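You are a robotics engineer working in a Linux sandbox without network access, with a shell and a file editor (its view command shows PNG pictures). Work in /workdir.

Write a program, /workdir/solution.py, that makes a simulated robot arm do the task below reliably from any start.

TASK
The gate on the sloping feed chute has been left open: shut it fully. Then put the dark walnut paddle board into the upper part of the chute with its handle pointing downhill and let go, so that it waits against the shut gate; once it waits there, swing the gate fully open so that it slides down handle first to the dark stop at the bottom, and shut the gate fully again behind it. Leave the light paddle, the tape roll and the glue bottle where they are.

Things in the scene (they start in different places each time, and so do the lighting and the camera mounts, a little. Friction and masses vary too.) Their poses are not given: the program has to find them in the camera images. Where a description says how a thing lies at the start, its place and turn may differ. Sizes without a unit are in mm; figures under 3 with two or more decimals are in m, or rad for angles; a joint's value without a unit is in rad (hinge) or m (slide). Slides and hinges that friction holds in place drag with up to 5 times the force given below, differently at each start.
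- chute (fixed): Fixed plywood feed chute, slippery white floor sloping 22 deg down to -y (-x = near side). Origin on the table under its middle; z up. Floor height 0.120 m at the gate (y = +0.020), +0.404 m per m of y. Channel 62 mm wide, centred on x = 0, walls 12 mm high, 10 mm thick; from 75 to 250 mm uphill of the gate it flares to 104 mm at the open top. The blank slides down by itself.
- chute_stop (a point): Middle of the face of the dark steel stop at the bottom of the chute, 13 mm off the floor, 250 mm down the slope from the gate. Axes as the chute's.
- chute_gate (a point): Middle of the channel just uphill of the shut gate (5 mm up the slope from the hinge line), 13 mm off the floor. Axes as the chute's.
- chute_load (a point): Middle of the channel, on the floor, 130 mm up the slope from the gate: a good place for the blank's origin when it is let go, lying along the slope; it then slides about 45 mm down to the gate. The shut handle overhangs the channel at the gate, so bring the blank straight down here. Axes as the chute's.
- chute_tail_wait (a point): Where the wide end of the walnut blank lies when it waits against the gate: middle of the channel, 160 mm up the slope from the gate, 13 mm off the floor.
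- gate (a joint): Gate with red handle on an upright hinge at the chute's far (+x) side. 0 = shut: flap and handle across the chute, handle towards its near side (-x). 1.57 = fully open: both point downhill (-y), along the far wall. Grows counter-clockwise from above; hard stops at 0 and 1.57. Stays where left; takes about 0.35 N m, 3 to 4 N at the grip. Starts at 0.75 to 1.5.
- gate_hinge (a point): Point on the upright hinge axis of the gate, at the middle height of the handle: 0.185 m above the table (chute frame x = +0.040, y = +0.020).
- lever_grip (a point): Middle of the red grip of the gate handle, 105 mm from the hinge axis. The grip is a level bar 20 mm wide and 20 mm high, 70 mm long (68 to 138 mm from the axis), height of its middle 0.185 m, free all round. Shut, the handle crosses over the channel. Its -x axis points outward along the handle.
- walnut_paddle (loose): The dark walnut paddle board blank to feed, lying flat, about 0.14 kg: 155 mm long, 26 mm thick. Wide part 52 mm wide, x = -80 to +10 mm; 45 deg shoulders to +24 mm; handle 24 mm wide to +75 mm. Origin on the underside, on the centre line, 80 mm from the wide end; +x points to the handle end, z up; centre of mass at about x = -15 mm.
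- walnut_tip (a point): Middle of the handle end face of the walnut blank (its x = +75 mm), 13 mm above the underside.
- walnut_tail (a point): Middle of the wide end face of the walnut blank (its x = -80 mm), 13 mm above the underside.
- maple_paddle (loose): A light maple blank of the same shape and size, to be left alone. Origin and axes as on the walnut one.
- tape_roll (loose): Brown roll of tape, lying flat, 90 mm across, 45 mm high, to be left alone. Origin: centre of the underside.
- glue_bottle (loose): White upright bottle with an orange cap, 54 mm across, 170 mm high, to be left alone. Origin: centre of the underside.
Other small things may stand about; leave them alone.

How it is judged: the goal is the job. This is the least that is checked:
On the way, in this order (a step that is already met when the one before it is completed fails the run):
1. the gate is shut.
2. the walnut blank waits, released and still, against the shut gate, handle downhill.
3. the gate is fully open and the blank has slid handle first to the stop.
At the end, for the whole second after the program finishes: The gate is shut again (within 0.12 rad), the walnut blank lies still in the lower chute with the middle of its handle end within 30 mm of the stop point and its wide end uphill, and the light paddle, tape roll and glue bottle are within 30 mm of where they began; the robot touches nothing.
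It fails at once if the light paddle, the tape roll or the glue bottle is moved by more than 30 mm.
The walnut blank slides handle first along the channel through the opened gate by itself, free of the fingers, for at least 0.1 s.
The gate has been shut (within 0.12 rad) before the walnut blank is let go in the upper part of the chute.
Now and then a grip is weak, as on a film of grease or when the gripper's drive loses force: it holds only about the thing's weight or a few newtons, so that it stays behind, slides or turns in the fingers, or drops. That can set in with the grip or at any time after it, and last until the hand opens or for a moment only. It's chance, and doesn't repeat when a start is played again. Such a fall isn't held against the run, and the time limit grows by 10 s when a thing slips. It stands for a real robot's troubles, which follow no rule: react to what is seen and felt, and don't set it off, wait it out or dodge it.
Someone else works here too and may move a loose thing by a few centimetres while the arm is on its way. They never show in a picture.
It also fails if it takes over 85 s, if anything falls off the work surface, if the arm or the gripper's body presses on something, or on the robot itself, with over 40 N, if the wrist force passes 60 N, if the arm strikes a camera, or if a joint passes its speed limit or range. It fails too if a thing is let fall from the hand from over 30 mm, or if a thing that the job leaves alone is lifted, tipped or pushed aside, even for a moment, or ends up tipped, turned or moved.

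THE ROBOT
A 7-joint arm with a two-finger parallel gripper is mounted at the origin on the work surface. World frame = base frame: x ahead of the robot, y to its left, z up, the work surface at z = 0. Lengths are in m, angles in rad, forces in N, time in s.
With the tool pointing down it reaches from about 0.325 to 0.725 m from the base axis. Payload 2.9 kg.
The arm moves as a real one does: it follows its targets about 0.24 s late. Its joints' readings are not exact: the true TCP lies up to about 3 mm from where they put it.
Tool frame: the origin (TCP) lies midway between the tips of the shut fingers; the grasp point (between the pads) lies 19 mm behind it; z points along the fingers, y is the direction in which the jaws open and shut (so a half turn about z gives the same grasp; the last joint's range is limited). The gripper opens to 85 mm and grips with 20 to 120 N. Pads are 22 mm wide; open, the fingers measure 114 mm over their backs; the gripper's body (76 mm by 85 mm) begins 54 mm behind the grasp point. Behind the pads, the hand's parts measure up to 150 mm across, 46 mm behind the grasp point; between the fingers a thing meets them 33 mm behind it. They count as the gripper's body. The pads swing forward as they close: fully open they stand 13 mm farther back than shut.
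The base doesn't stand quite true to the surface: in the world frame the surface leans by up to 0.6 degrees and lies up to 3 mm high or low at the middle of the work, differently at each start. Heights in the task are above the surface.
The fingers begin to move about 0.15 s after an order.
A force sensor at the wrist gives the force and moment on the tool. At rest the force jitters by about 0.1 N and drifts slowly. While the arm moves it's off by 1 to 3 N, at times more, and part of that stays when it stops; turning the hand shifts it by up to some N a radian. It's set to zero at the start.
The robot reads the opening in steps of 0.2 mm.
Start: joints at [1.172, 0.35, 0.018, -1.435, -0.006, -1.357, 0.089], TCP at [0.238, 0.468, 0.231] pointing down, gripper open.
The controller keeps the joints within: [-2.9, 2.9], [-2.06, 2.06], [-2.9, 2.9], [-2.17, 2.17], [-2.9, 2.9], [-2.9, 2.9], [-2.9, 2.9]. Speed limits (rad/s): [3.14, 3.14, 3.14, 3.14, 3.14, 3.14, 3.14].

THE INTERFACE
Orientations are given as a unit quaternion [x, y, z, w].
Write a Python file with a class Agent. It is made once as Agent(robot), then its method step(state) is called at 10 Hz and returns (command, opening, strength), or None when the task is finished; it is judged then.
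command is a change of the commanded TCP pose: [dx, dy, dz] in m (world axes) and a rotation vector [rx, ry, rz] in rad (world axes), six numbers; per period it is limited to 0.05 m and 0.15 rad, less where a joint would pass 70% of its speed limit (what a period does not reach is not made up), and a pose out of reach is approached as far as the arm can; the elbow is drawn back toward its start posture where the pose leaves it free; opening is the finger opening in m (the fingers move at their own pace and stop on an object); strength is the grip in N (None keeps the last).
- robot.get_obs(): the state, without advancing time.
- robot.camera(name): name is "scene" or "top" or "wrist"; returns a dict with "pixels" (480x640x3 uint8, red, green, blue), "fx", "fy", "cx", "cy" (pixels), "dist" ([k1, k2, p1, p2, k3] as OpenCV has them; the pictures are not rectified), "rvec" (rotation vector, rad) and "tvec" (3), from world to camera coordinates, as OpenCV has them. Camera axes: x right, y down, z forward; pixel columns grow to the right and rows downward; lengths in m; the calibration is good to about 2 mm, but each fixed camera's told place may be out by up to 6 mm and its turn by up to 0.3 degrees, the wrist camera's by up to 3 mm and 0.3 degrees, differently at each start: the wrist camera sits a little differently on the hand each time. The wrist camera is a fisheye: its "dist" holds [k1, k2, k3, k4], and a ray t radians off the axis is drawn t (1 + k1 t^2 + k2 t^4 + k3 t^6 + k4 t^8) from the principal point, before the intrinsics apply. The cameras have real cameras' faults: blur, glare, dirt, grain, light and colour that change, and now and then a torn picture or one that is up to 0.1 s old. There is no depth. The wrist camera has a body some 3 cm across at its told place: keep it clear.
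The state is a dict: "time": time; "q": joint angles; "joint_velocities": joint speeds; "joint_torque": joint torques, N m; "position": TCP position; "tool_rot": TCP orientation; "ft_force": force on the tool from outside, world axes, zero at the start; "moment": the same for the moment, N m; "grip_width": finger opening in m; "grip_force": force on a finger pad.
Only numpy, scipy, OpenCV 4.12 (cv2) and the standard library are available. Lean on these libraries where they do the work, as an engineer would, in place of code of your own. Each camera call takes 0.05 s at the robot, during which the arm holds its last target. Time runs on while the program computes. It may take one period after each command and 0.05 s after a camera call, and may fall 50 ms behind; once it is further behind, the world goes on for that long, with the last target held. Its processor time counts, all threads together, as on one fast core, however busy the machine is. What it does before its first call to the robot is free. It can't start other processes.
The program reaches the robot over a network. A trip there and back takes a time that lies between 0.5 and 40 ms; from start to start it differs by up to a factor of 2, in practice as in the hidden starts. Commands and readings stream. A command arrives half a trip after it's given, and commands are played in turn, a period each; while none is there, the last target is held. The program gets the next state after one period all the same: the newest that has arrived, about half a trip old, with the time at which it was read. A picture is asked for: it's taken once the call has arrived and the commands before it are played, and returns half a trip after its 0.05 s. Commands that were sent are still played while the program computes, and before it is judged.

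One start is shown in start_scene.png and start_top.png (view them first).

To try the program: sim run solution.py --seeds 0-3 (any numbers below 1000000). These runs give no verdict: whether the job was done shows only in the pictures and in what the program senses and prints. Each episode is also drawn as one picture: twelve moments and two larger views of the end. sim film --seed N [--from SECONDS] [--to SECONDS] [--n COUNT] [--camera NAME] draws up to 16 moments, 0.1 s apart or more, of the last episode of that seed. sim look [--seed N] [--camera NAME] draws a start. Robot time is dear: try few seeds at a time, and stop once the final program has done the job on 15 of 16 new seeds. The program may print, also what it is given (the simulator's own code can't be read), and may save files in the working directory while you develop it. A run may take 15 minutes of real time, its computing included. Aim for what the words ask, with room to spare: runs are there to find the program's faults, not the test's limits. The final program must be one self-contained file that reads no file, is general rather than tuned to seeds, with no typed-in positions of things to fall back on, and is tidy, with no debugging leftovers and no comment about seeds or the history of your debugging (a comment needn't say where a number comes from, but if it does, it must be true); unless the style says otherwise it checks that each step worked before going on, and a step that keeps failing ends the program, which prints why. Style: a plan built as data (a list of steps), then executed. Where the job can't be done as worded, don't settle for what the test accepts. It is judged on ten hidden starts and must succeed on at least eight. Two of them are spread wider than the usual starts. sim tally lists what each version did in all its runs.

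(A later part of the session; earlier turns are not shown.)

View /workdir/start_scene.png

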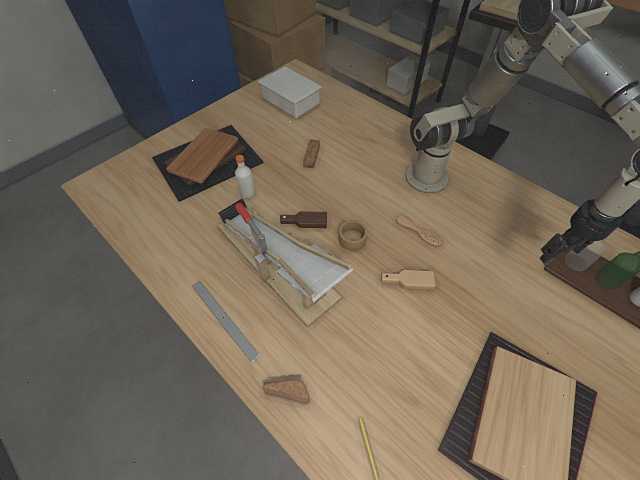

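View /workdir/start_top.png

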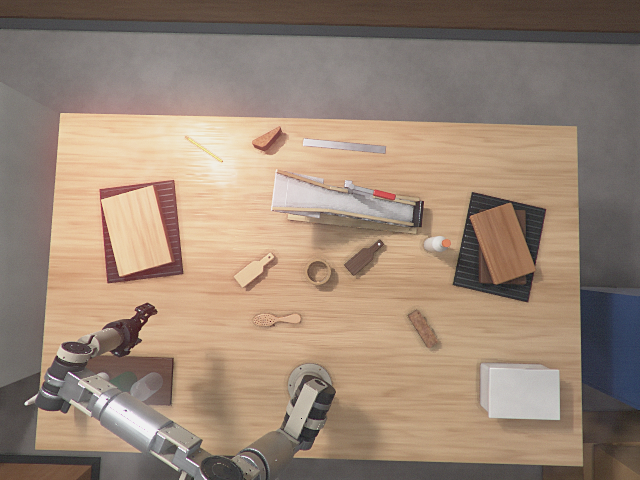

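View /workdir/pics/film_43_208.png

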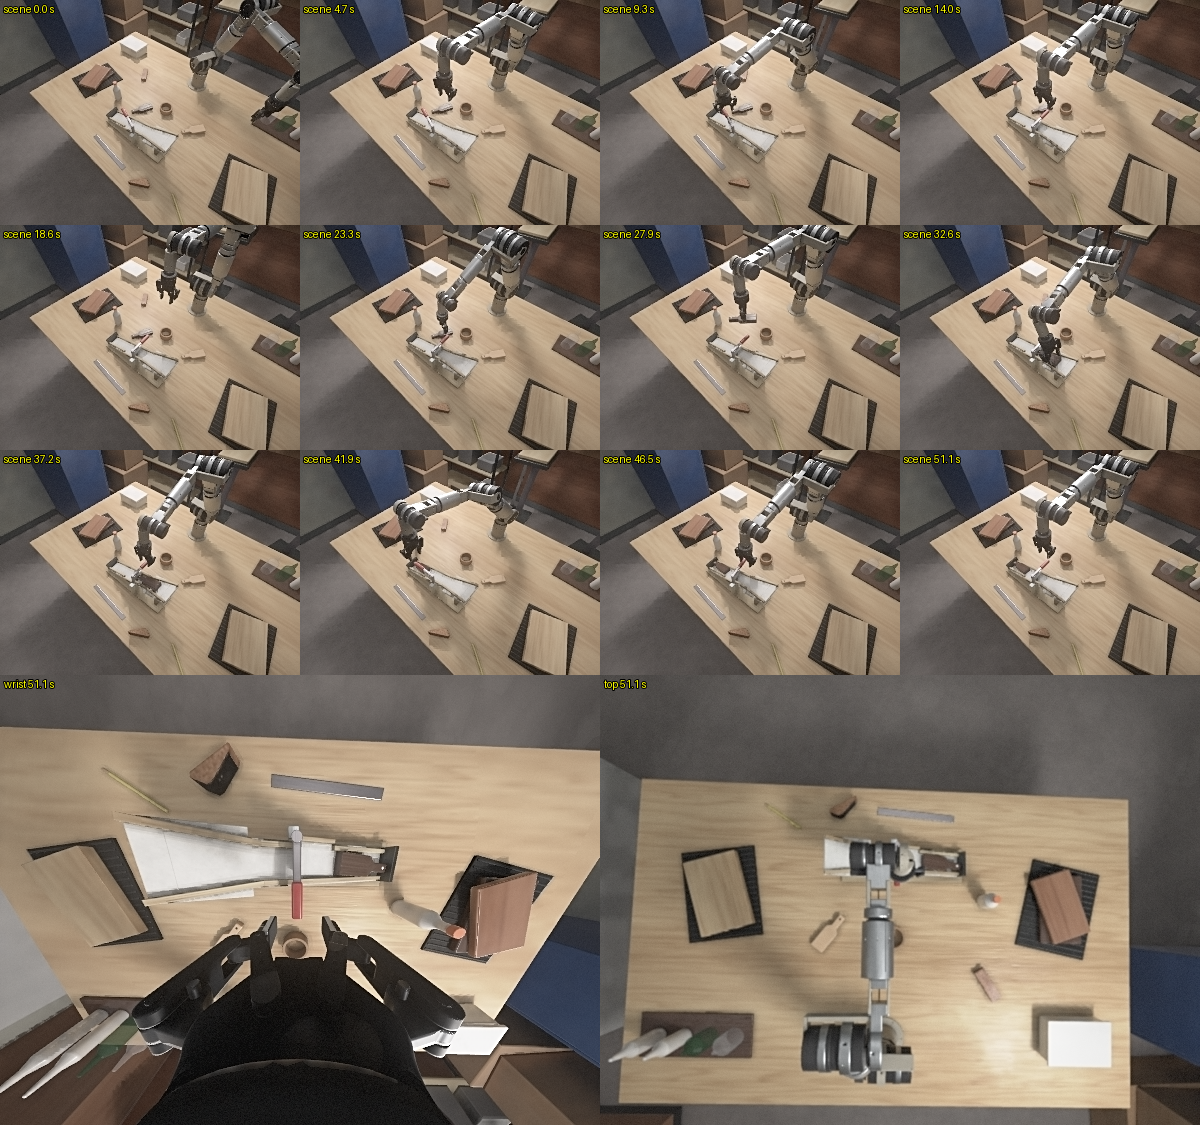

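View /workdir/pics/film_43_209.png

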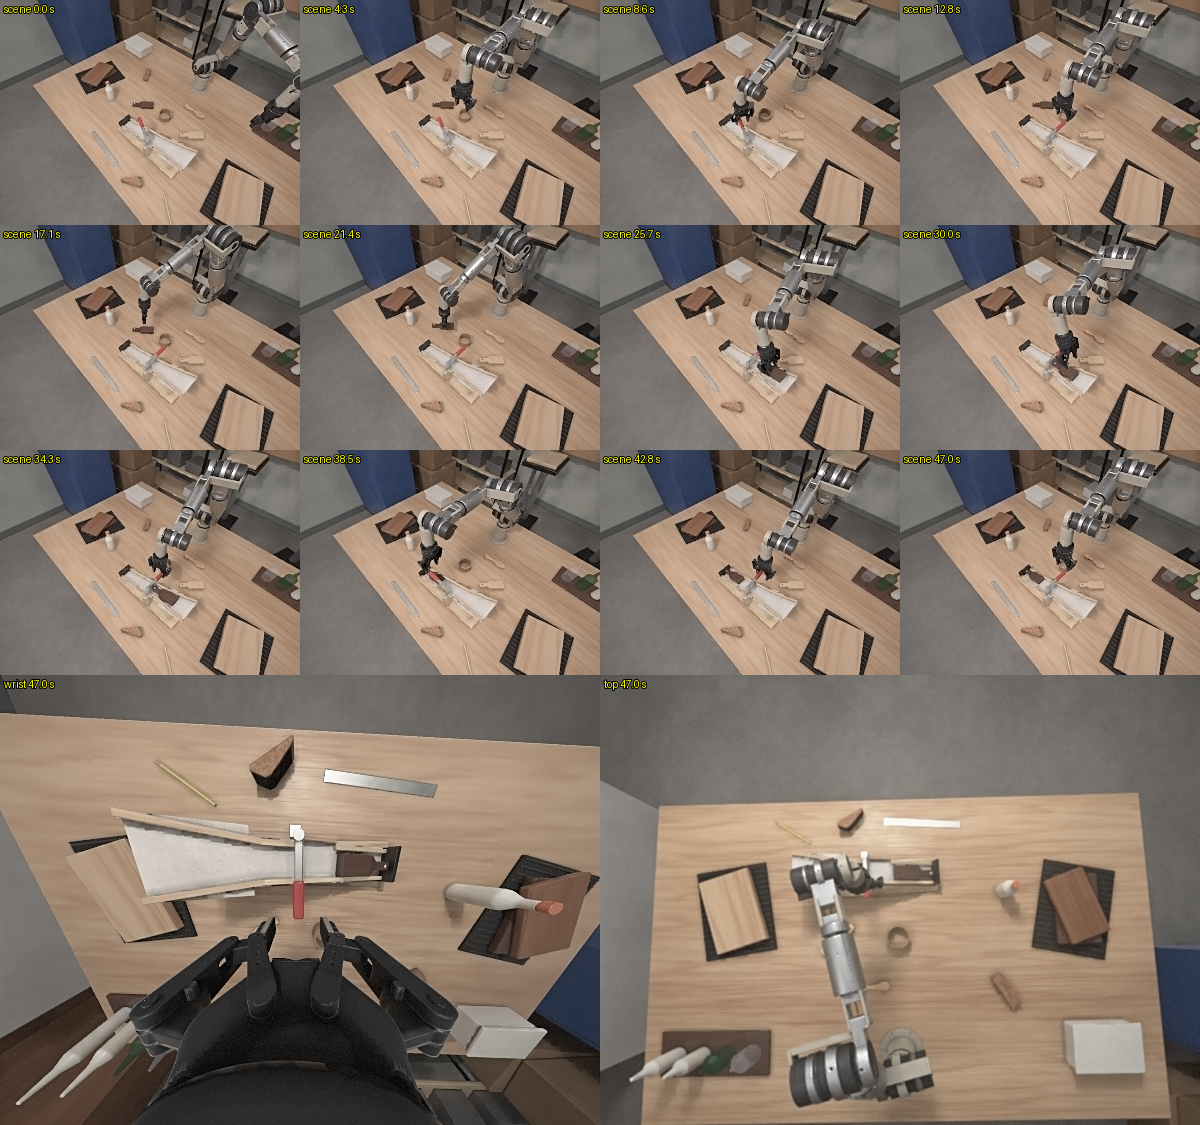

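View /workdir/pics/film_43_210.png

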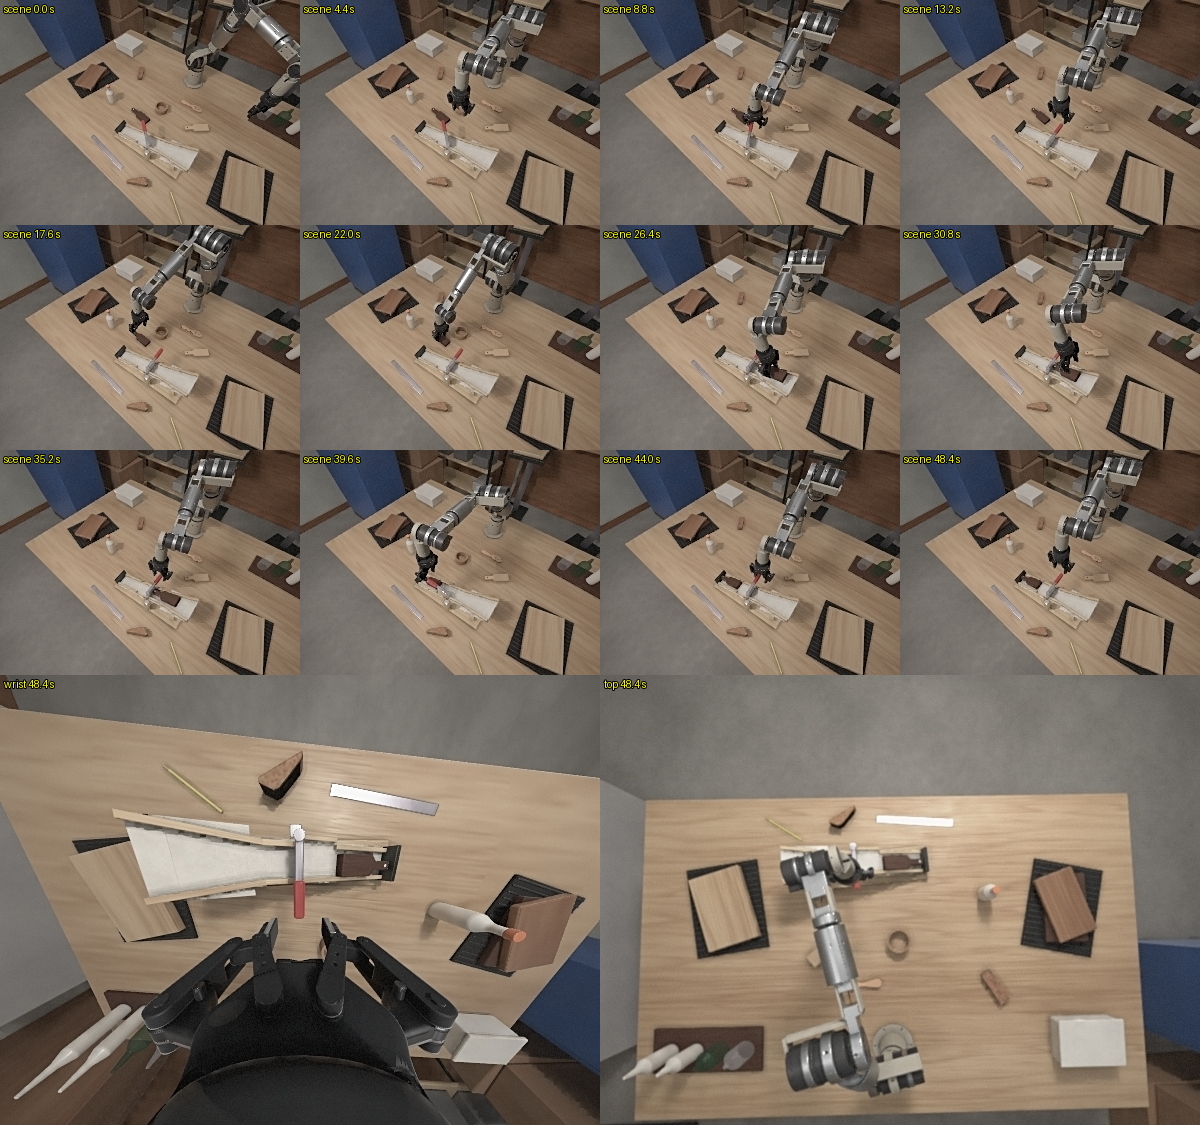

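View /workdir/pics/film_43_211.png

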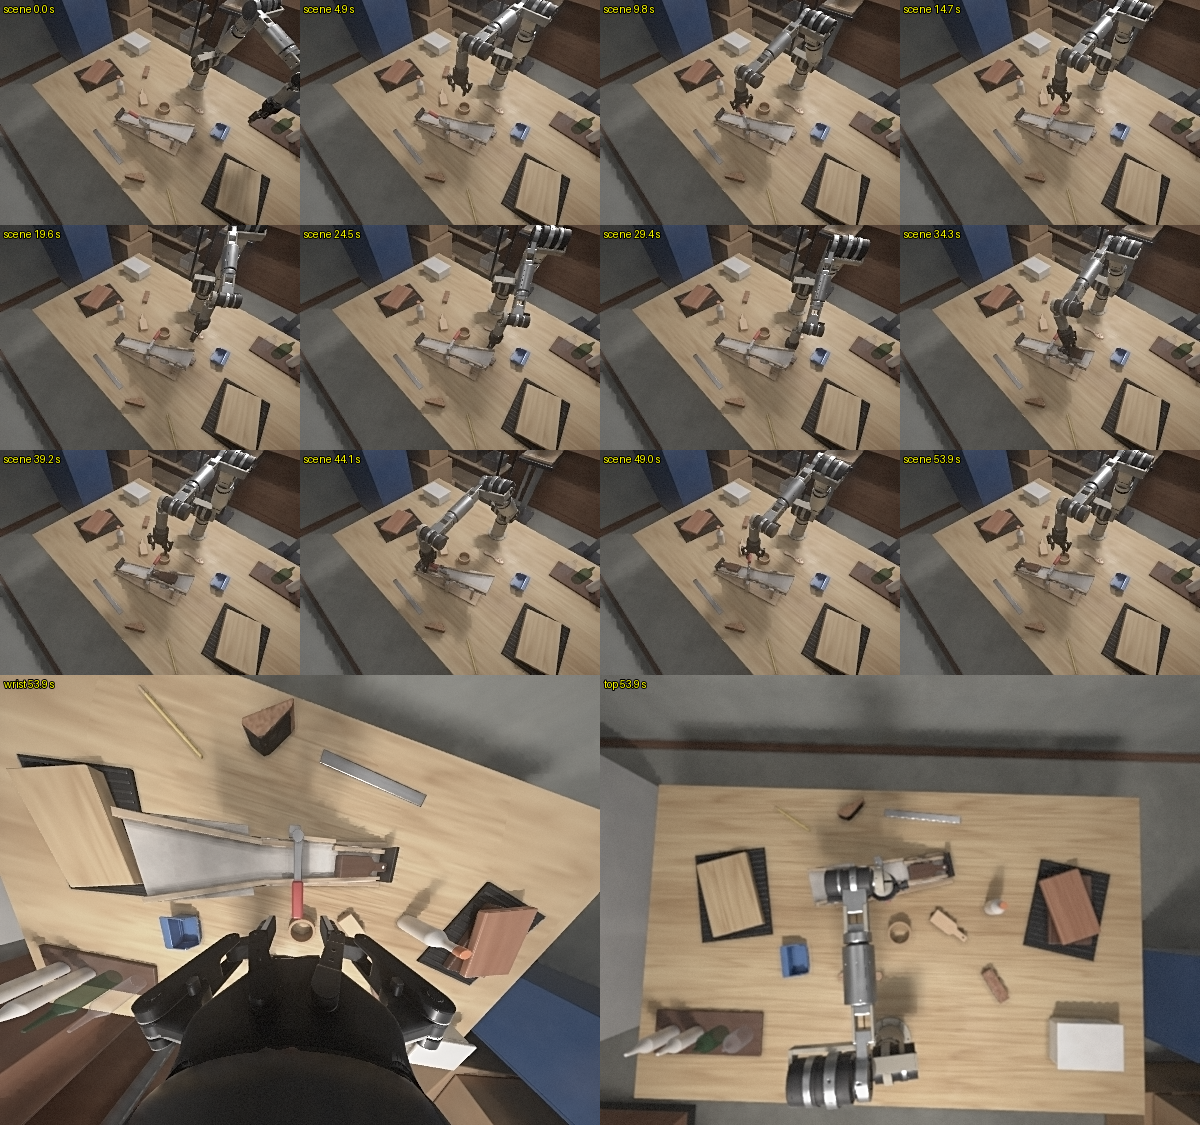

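```bash
cd /workdir; sim run solution.py --seeds 212-215
```

```text
seed 212: ran (46.67 s, 2.21 s of it while the program computed)
  peaks (forces smoothed over 0.04 s; joint_speed as a share of its limit): {'wrist_N': 19.13, 'joint_speed': 0.56}
  printed:
      0.0 s  find the chute
      4.4 s  shut the gate
     14.0 s    the gate stands at 0.01 rad
     14.0 s  find the blank
     14.0 s  pick it up
     23.2 s  carry it over the chute
     26.7 s  lay it in
     29.4 s  return to the gate
     32.3 s  see the blank wait
     32.3 s  open the gate
     38.7 s    the gate stands at 1.57 rad
     38.7 s  see the blank arrive
     38.7 s  shut the gate behind it
     45.3 s    the gate stands at 0.00 rad
     45.3 s  done
seed 213: ran (44.92 s, 2.09 s of it while the program computed)
  peaks (forces smoothed over 0.04 s; joint_speed as a share of its limit): {'wrist_N': 14.87, 'joint_speed': 0.48}
  printed:
      0.0 s  find the chute
      3.8 s  shut the gate
     12.5 s    the gate stands at -0.00 rad
     12.5 s  find the blank
     12.5 s  pick it up
     21.4 s  carry it over the chute
     24.6 s  lay it in
     27.6 s  return to the gate
     30.5 s  see the blank wait
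     30.5 s  open the gate
     36.7 s    the gate stands at 1.58 rad
     36.7 s  see the blank arrive
     36.7 s  shut the gate behind it
     43.5 s    the gate stands at -0.00 rad
     43.5 s  done
seed 214: ran (63.77 s, 4.89 s of it while the program computed)
  peaks (forces smoothed over 0.04 s; joint_speed as a share of its limit): {'wrist_N': 16.4, 'joint_speed': 0.48}; upsets: ['walnut_paddle was moved 24 mm at 16.7 s']
  printed:
      0.0 s  find the chute
      4.5 s    the wrist camera does not see the chute
      4.5 s  find the chute
      4.7 s  shut the gate
     13.2 s    the gate stands at 0.01 rad
     13.2 s  find the blank
     13.2 s  pick it up
     22.9 s    the blank is not between the pads (opening 42 mm)
     22.9 s  find the blank
     26.8 s  pick it up
     36.3 s  carry it over the chute
     40.5 s  lay it in
     43.2 s  return to the gate
     46.1 s  see the blank wait
     46.1 s  open the gate
     52.3 s    the gate stands at 1.57 rad
     52.3 s  see the blank arrive
     54.5 s  shut the gate behind it
     62.4 s    the gate stands at 0.00 rad
     62.4 s  done
seed 215: ran (48.28 s, 2.56 s of it while the program computed)
  peaks (forces smoothed over 0.04 s; joint_speed as a share of its limit): {'wrist_N': 18.71, 'joint_speed': 0.47}; upsets: ['walnut_paddle was moved 25 mm at 17.6 s']
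  printed:
      0.0 s  find the chute
      4.8 s  shut the gate
     13.2 s    the gate stands at 0.01 rad
     13.2 s  find the blank
     13.2 s  pick it up
     23.4 s  carry it over the chute
     27.4 s  lay it in
     30.1 s  return to the gate
     33.0 s  see the blank wait
     33.0 s  open the gate
     40.1 s    the gate stands at 1.58 rad
     40.1 s  see the blank arrive
     40.1 s  shut the gate behind it
     46.9 s    the gate stands at 0.01 rad
     46.9 s  done
seed 212 drawn, picture: /workdir/pics/film_47_212.png
seed 213 drawn, picture: /workdir/pics/film_47_213.png
seed 214 drawn, picture: /workdir/pics/film_47_214.png
seed 215 drawn, picture: /workdir/pics/film_47_215.png
4 run
```

View /workdir/pics/film_47_212.png

View /workdir/pics/film_47_213.png

View /workdir/pics/film_47_214.png

View /workdir/pics/film_47_215.png

```bash
cd /workdir; sim film --seed 214 --from 18 --to 25.5 --n 16 --camera wrist; sim tally
```

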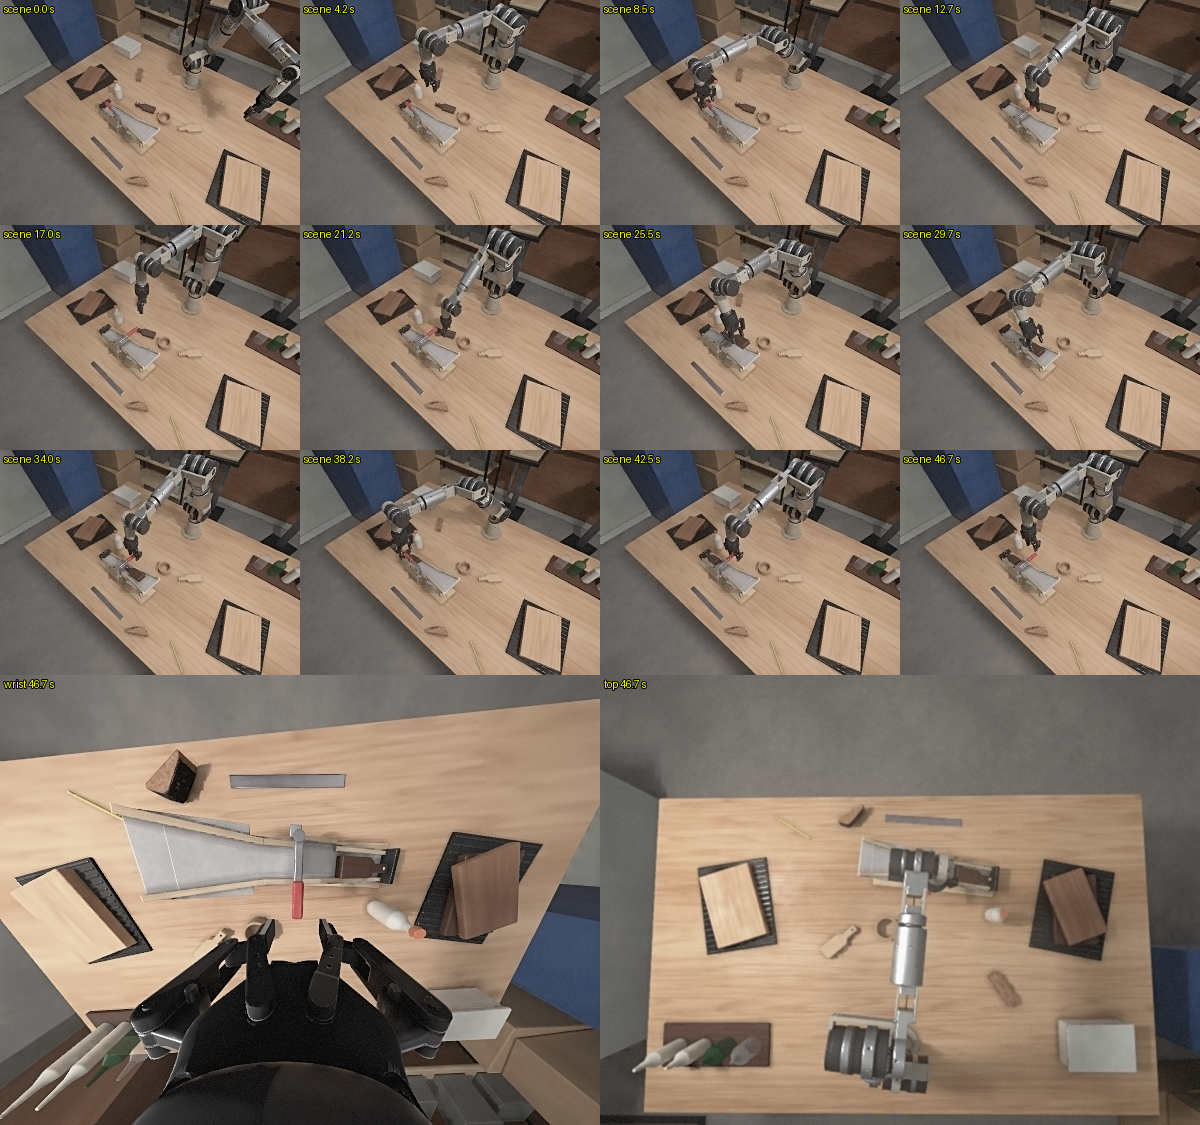

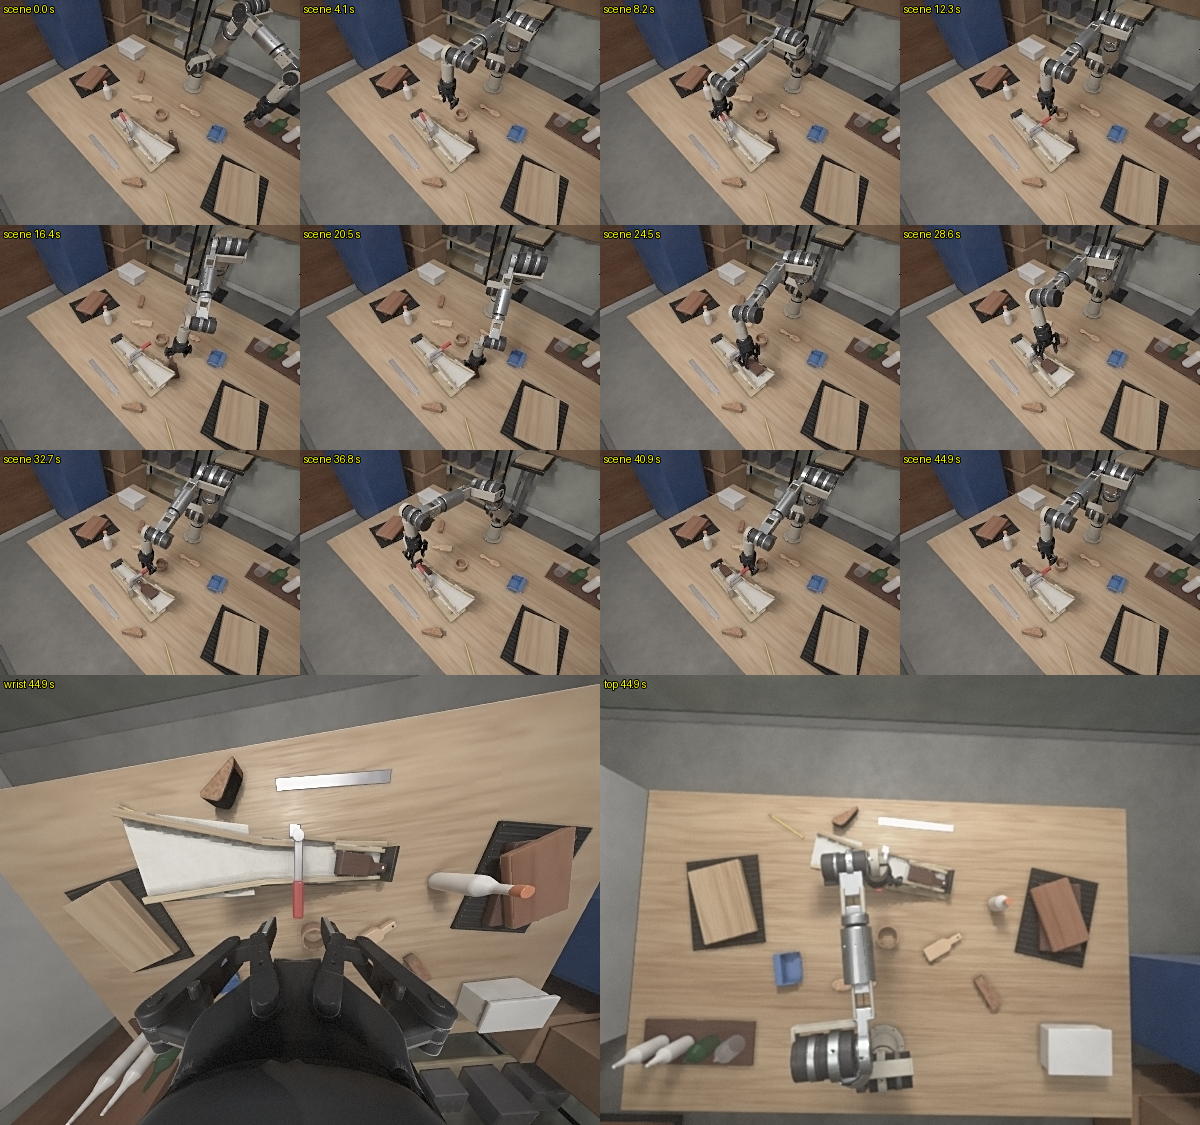

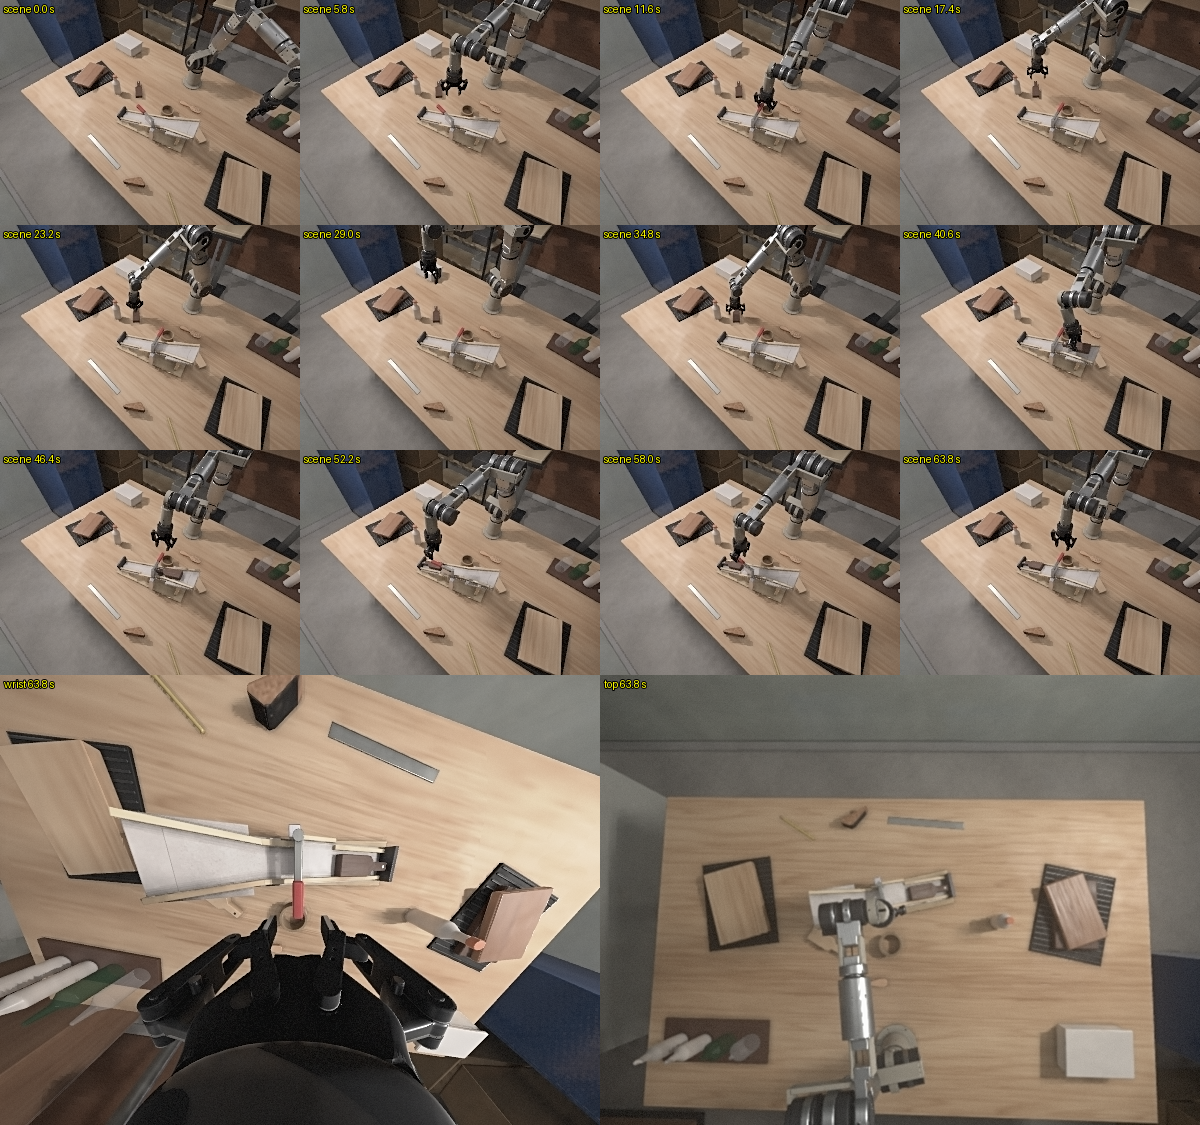

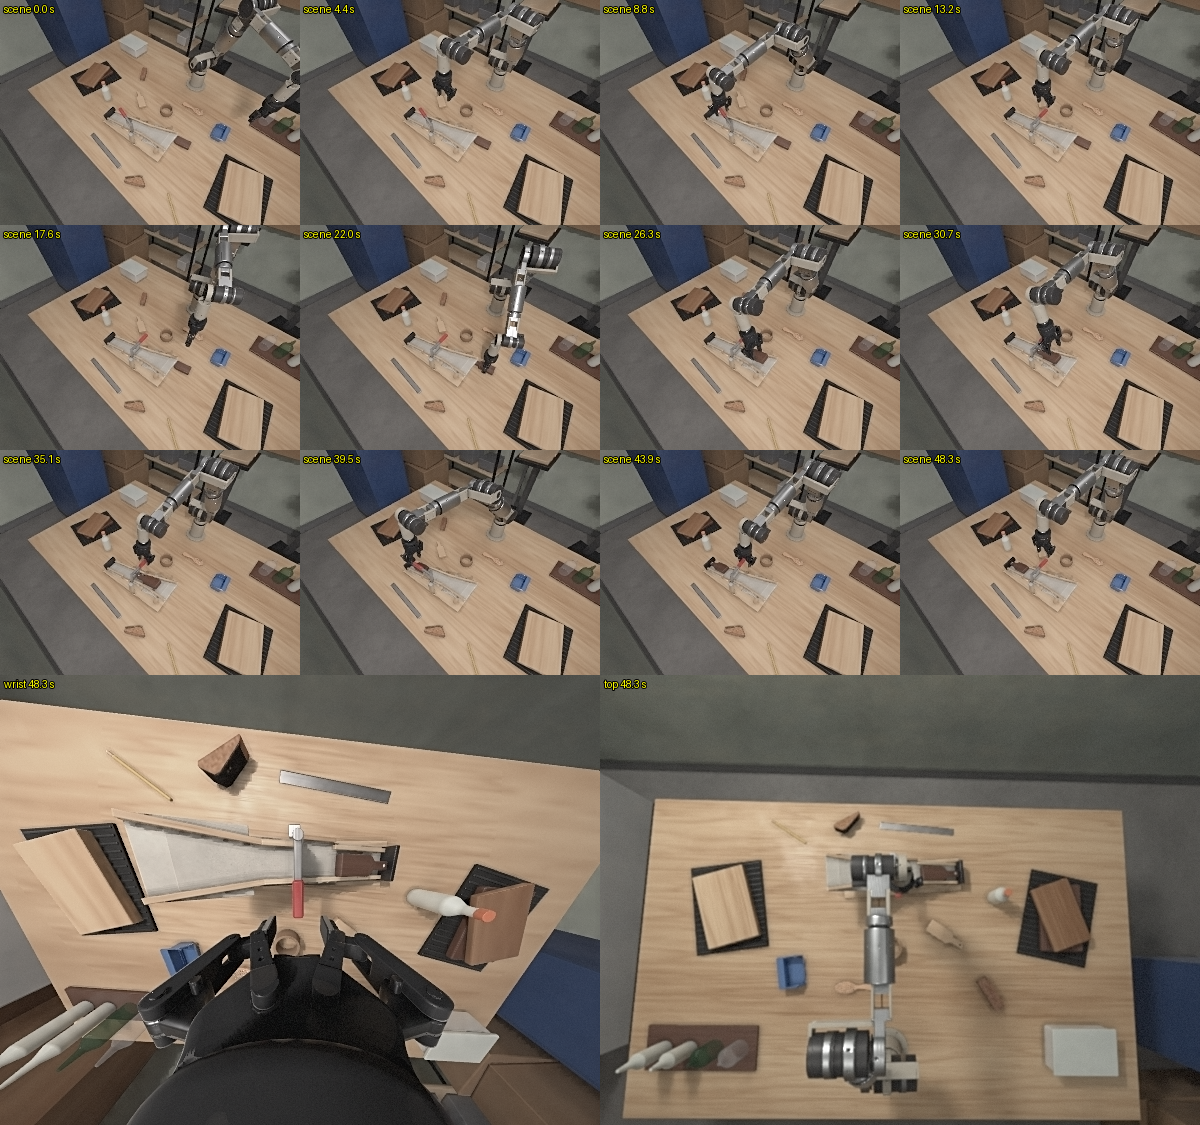

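```text
picture: /workdir/pics/part_4_214.png
versions 1-3: 10 runs
version 4, dev/try.py: 3 runs, on seeds 1-3; peak wrist force 46 N, highest fall 4 mm, largest shift of a thing to be left alone 0 mm
version 5, dev/try.py: 3 runs, on seeds 9,11,25; peak wrist force 19 N, highest fall 5 mm, largest shift of a thing to be left alone 0 mm
version 6, dev/try.py: 1 runs, on seeds 4; peak wrist force 26 N, highest fall 0 mm, largest shift of a thing to be left alone 0 mm
version 7, dev/try.py: 1 runs, on seeds 6; peak wrist force 19 N, highest fall 65 mm, largest shift of a thing to be left alone 0 mm
version 8, dev/try.py: 1 runs, on seeds 7; peak wrist force 19 N, highest fall 34 mm, largest shift of a thing to be left alone 0 mm
version 9, dev/try.py: 1 runs, on seeds 4; peak wrist force 14 N, highest fall 223 mm, largest shift of a thing to be left alone 0 mm
version 10, dev/try.py: 1 runs, on seeds 8; peak wrist force 16 N, highest fall 4 mm, largest shift of a thing to be left alone 0 mm
version 11, dev/try.py: 1 runs, on seeds 10; peak wrist force 21 N, highest fall 134 mm, largest shift of a thing to be left alone 4 mm
version 12, dev/try.py: 4 runs, on seeds 101,115,124,145; peak wrist force 41 N, highest fall 4 mm, largest shift of a thing to be left alone 0 mm
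version 13, dev/try.py: 3 runs, on seeds 109,124,134; peak wrist force 17 N, highest fall 4 mm, largest shift of a thing to be left alone 0 mm
version 14, dev/try.py: 2 runs, on seeds 120,134; peak wrist force 19 N, highest fall 5 mm, largest shift of a thing to be left alone 0 mm
version 15, solution.py as it stands: 16 runs, on seeds 200-215; peak wrist force 22 N, highest fall 5 mm, largest shift of a thing to be left alone 0 mm
```

View /workdir/pics/part_4_214.png

```bash
cd /workdir; sim film --seed 10 --from 22 --to 30 --n 16 --camera top; wc -l solution.py; grep -n -i "dbg\|seed\|open(\|pickle\|import" solution.py; cat dev/p1.py dev/p2.py | grep -v DBG | diff - solution.py && echo same
```

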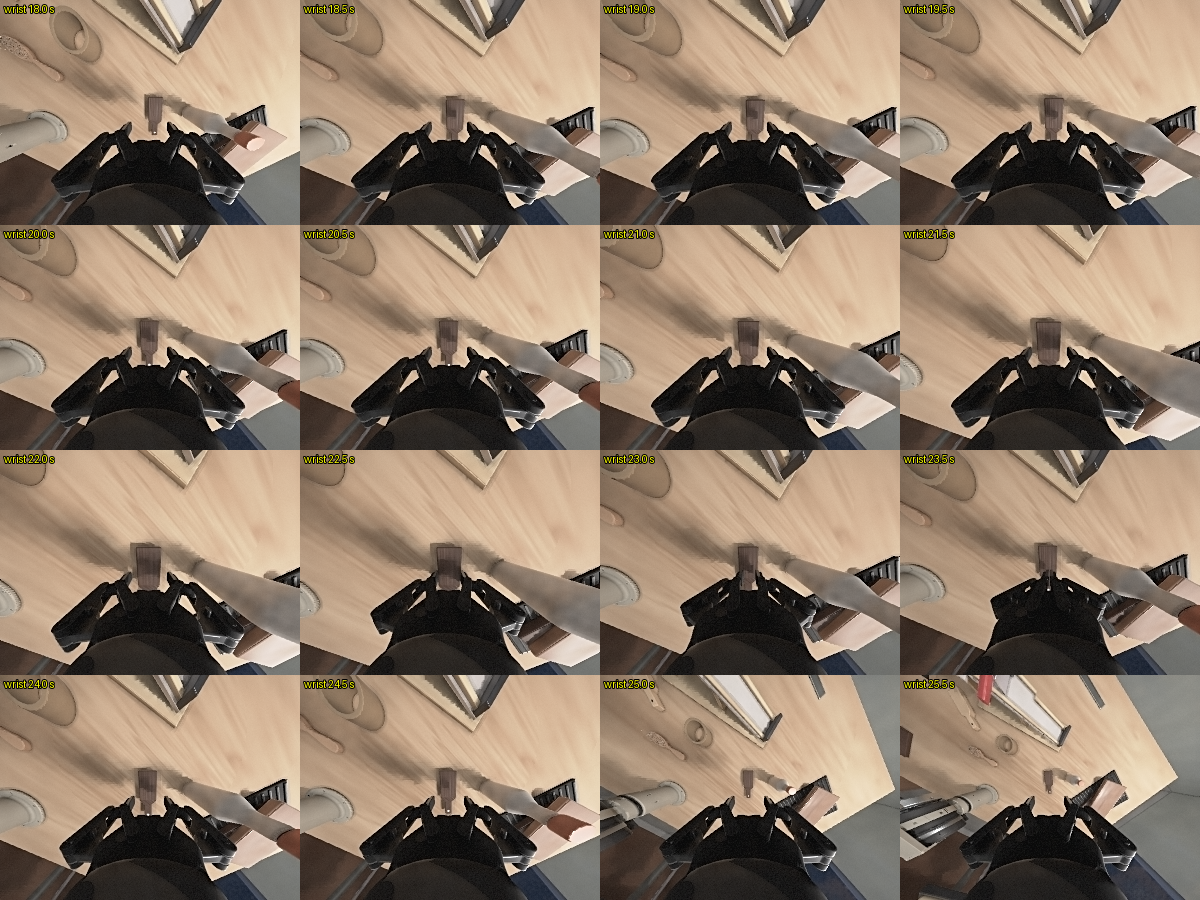

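```text
picture: /workdir/pics/part_5_10.png
1083 solution.py
6:from collections import Counter, deque, namedtuple
7:from copy import copy
8:from itertools import product
10:import cv2
11:import numpy as np
12:from scipy.ndimage import map_coordinates, maximum_filter
13:from scipy.optimize import least_squares
14:from scipy.spatial.transform import Rotation
same
```

View /workdir/pics/part_5_10.png

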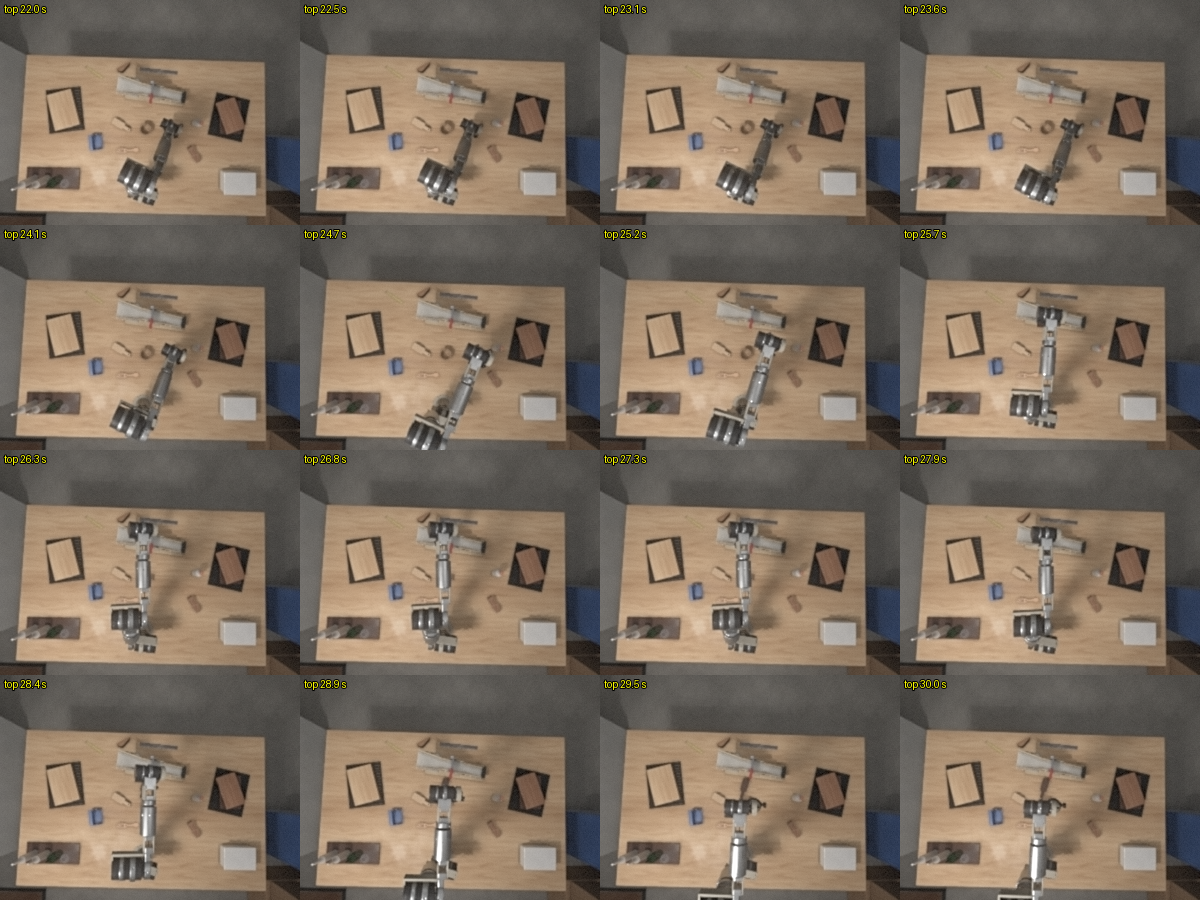

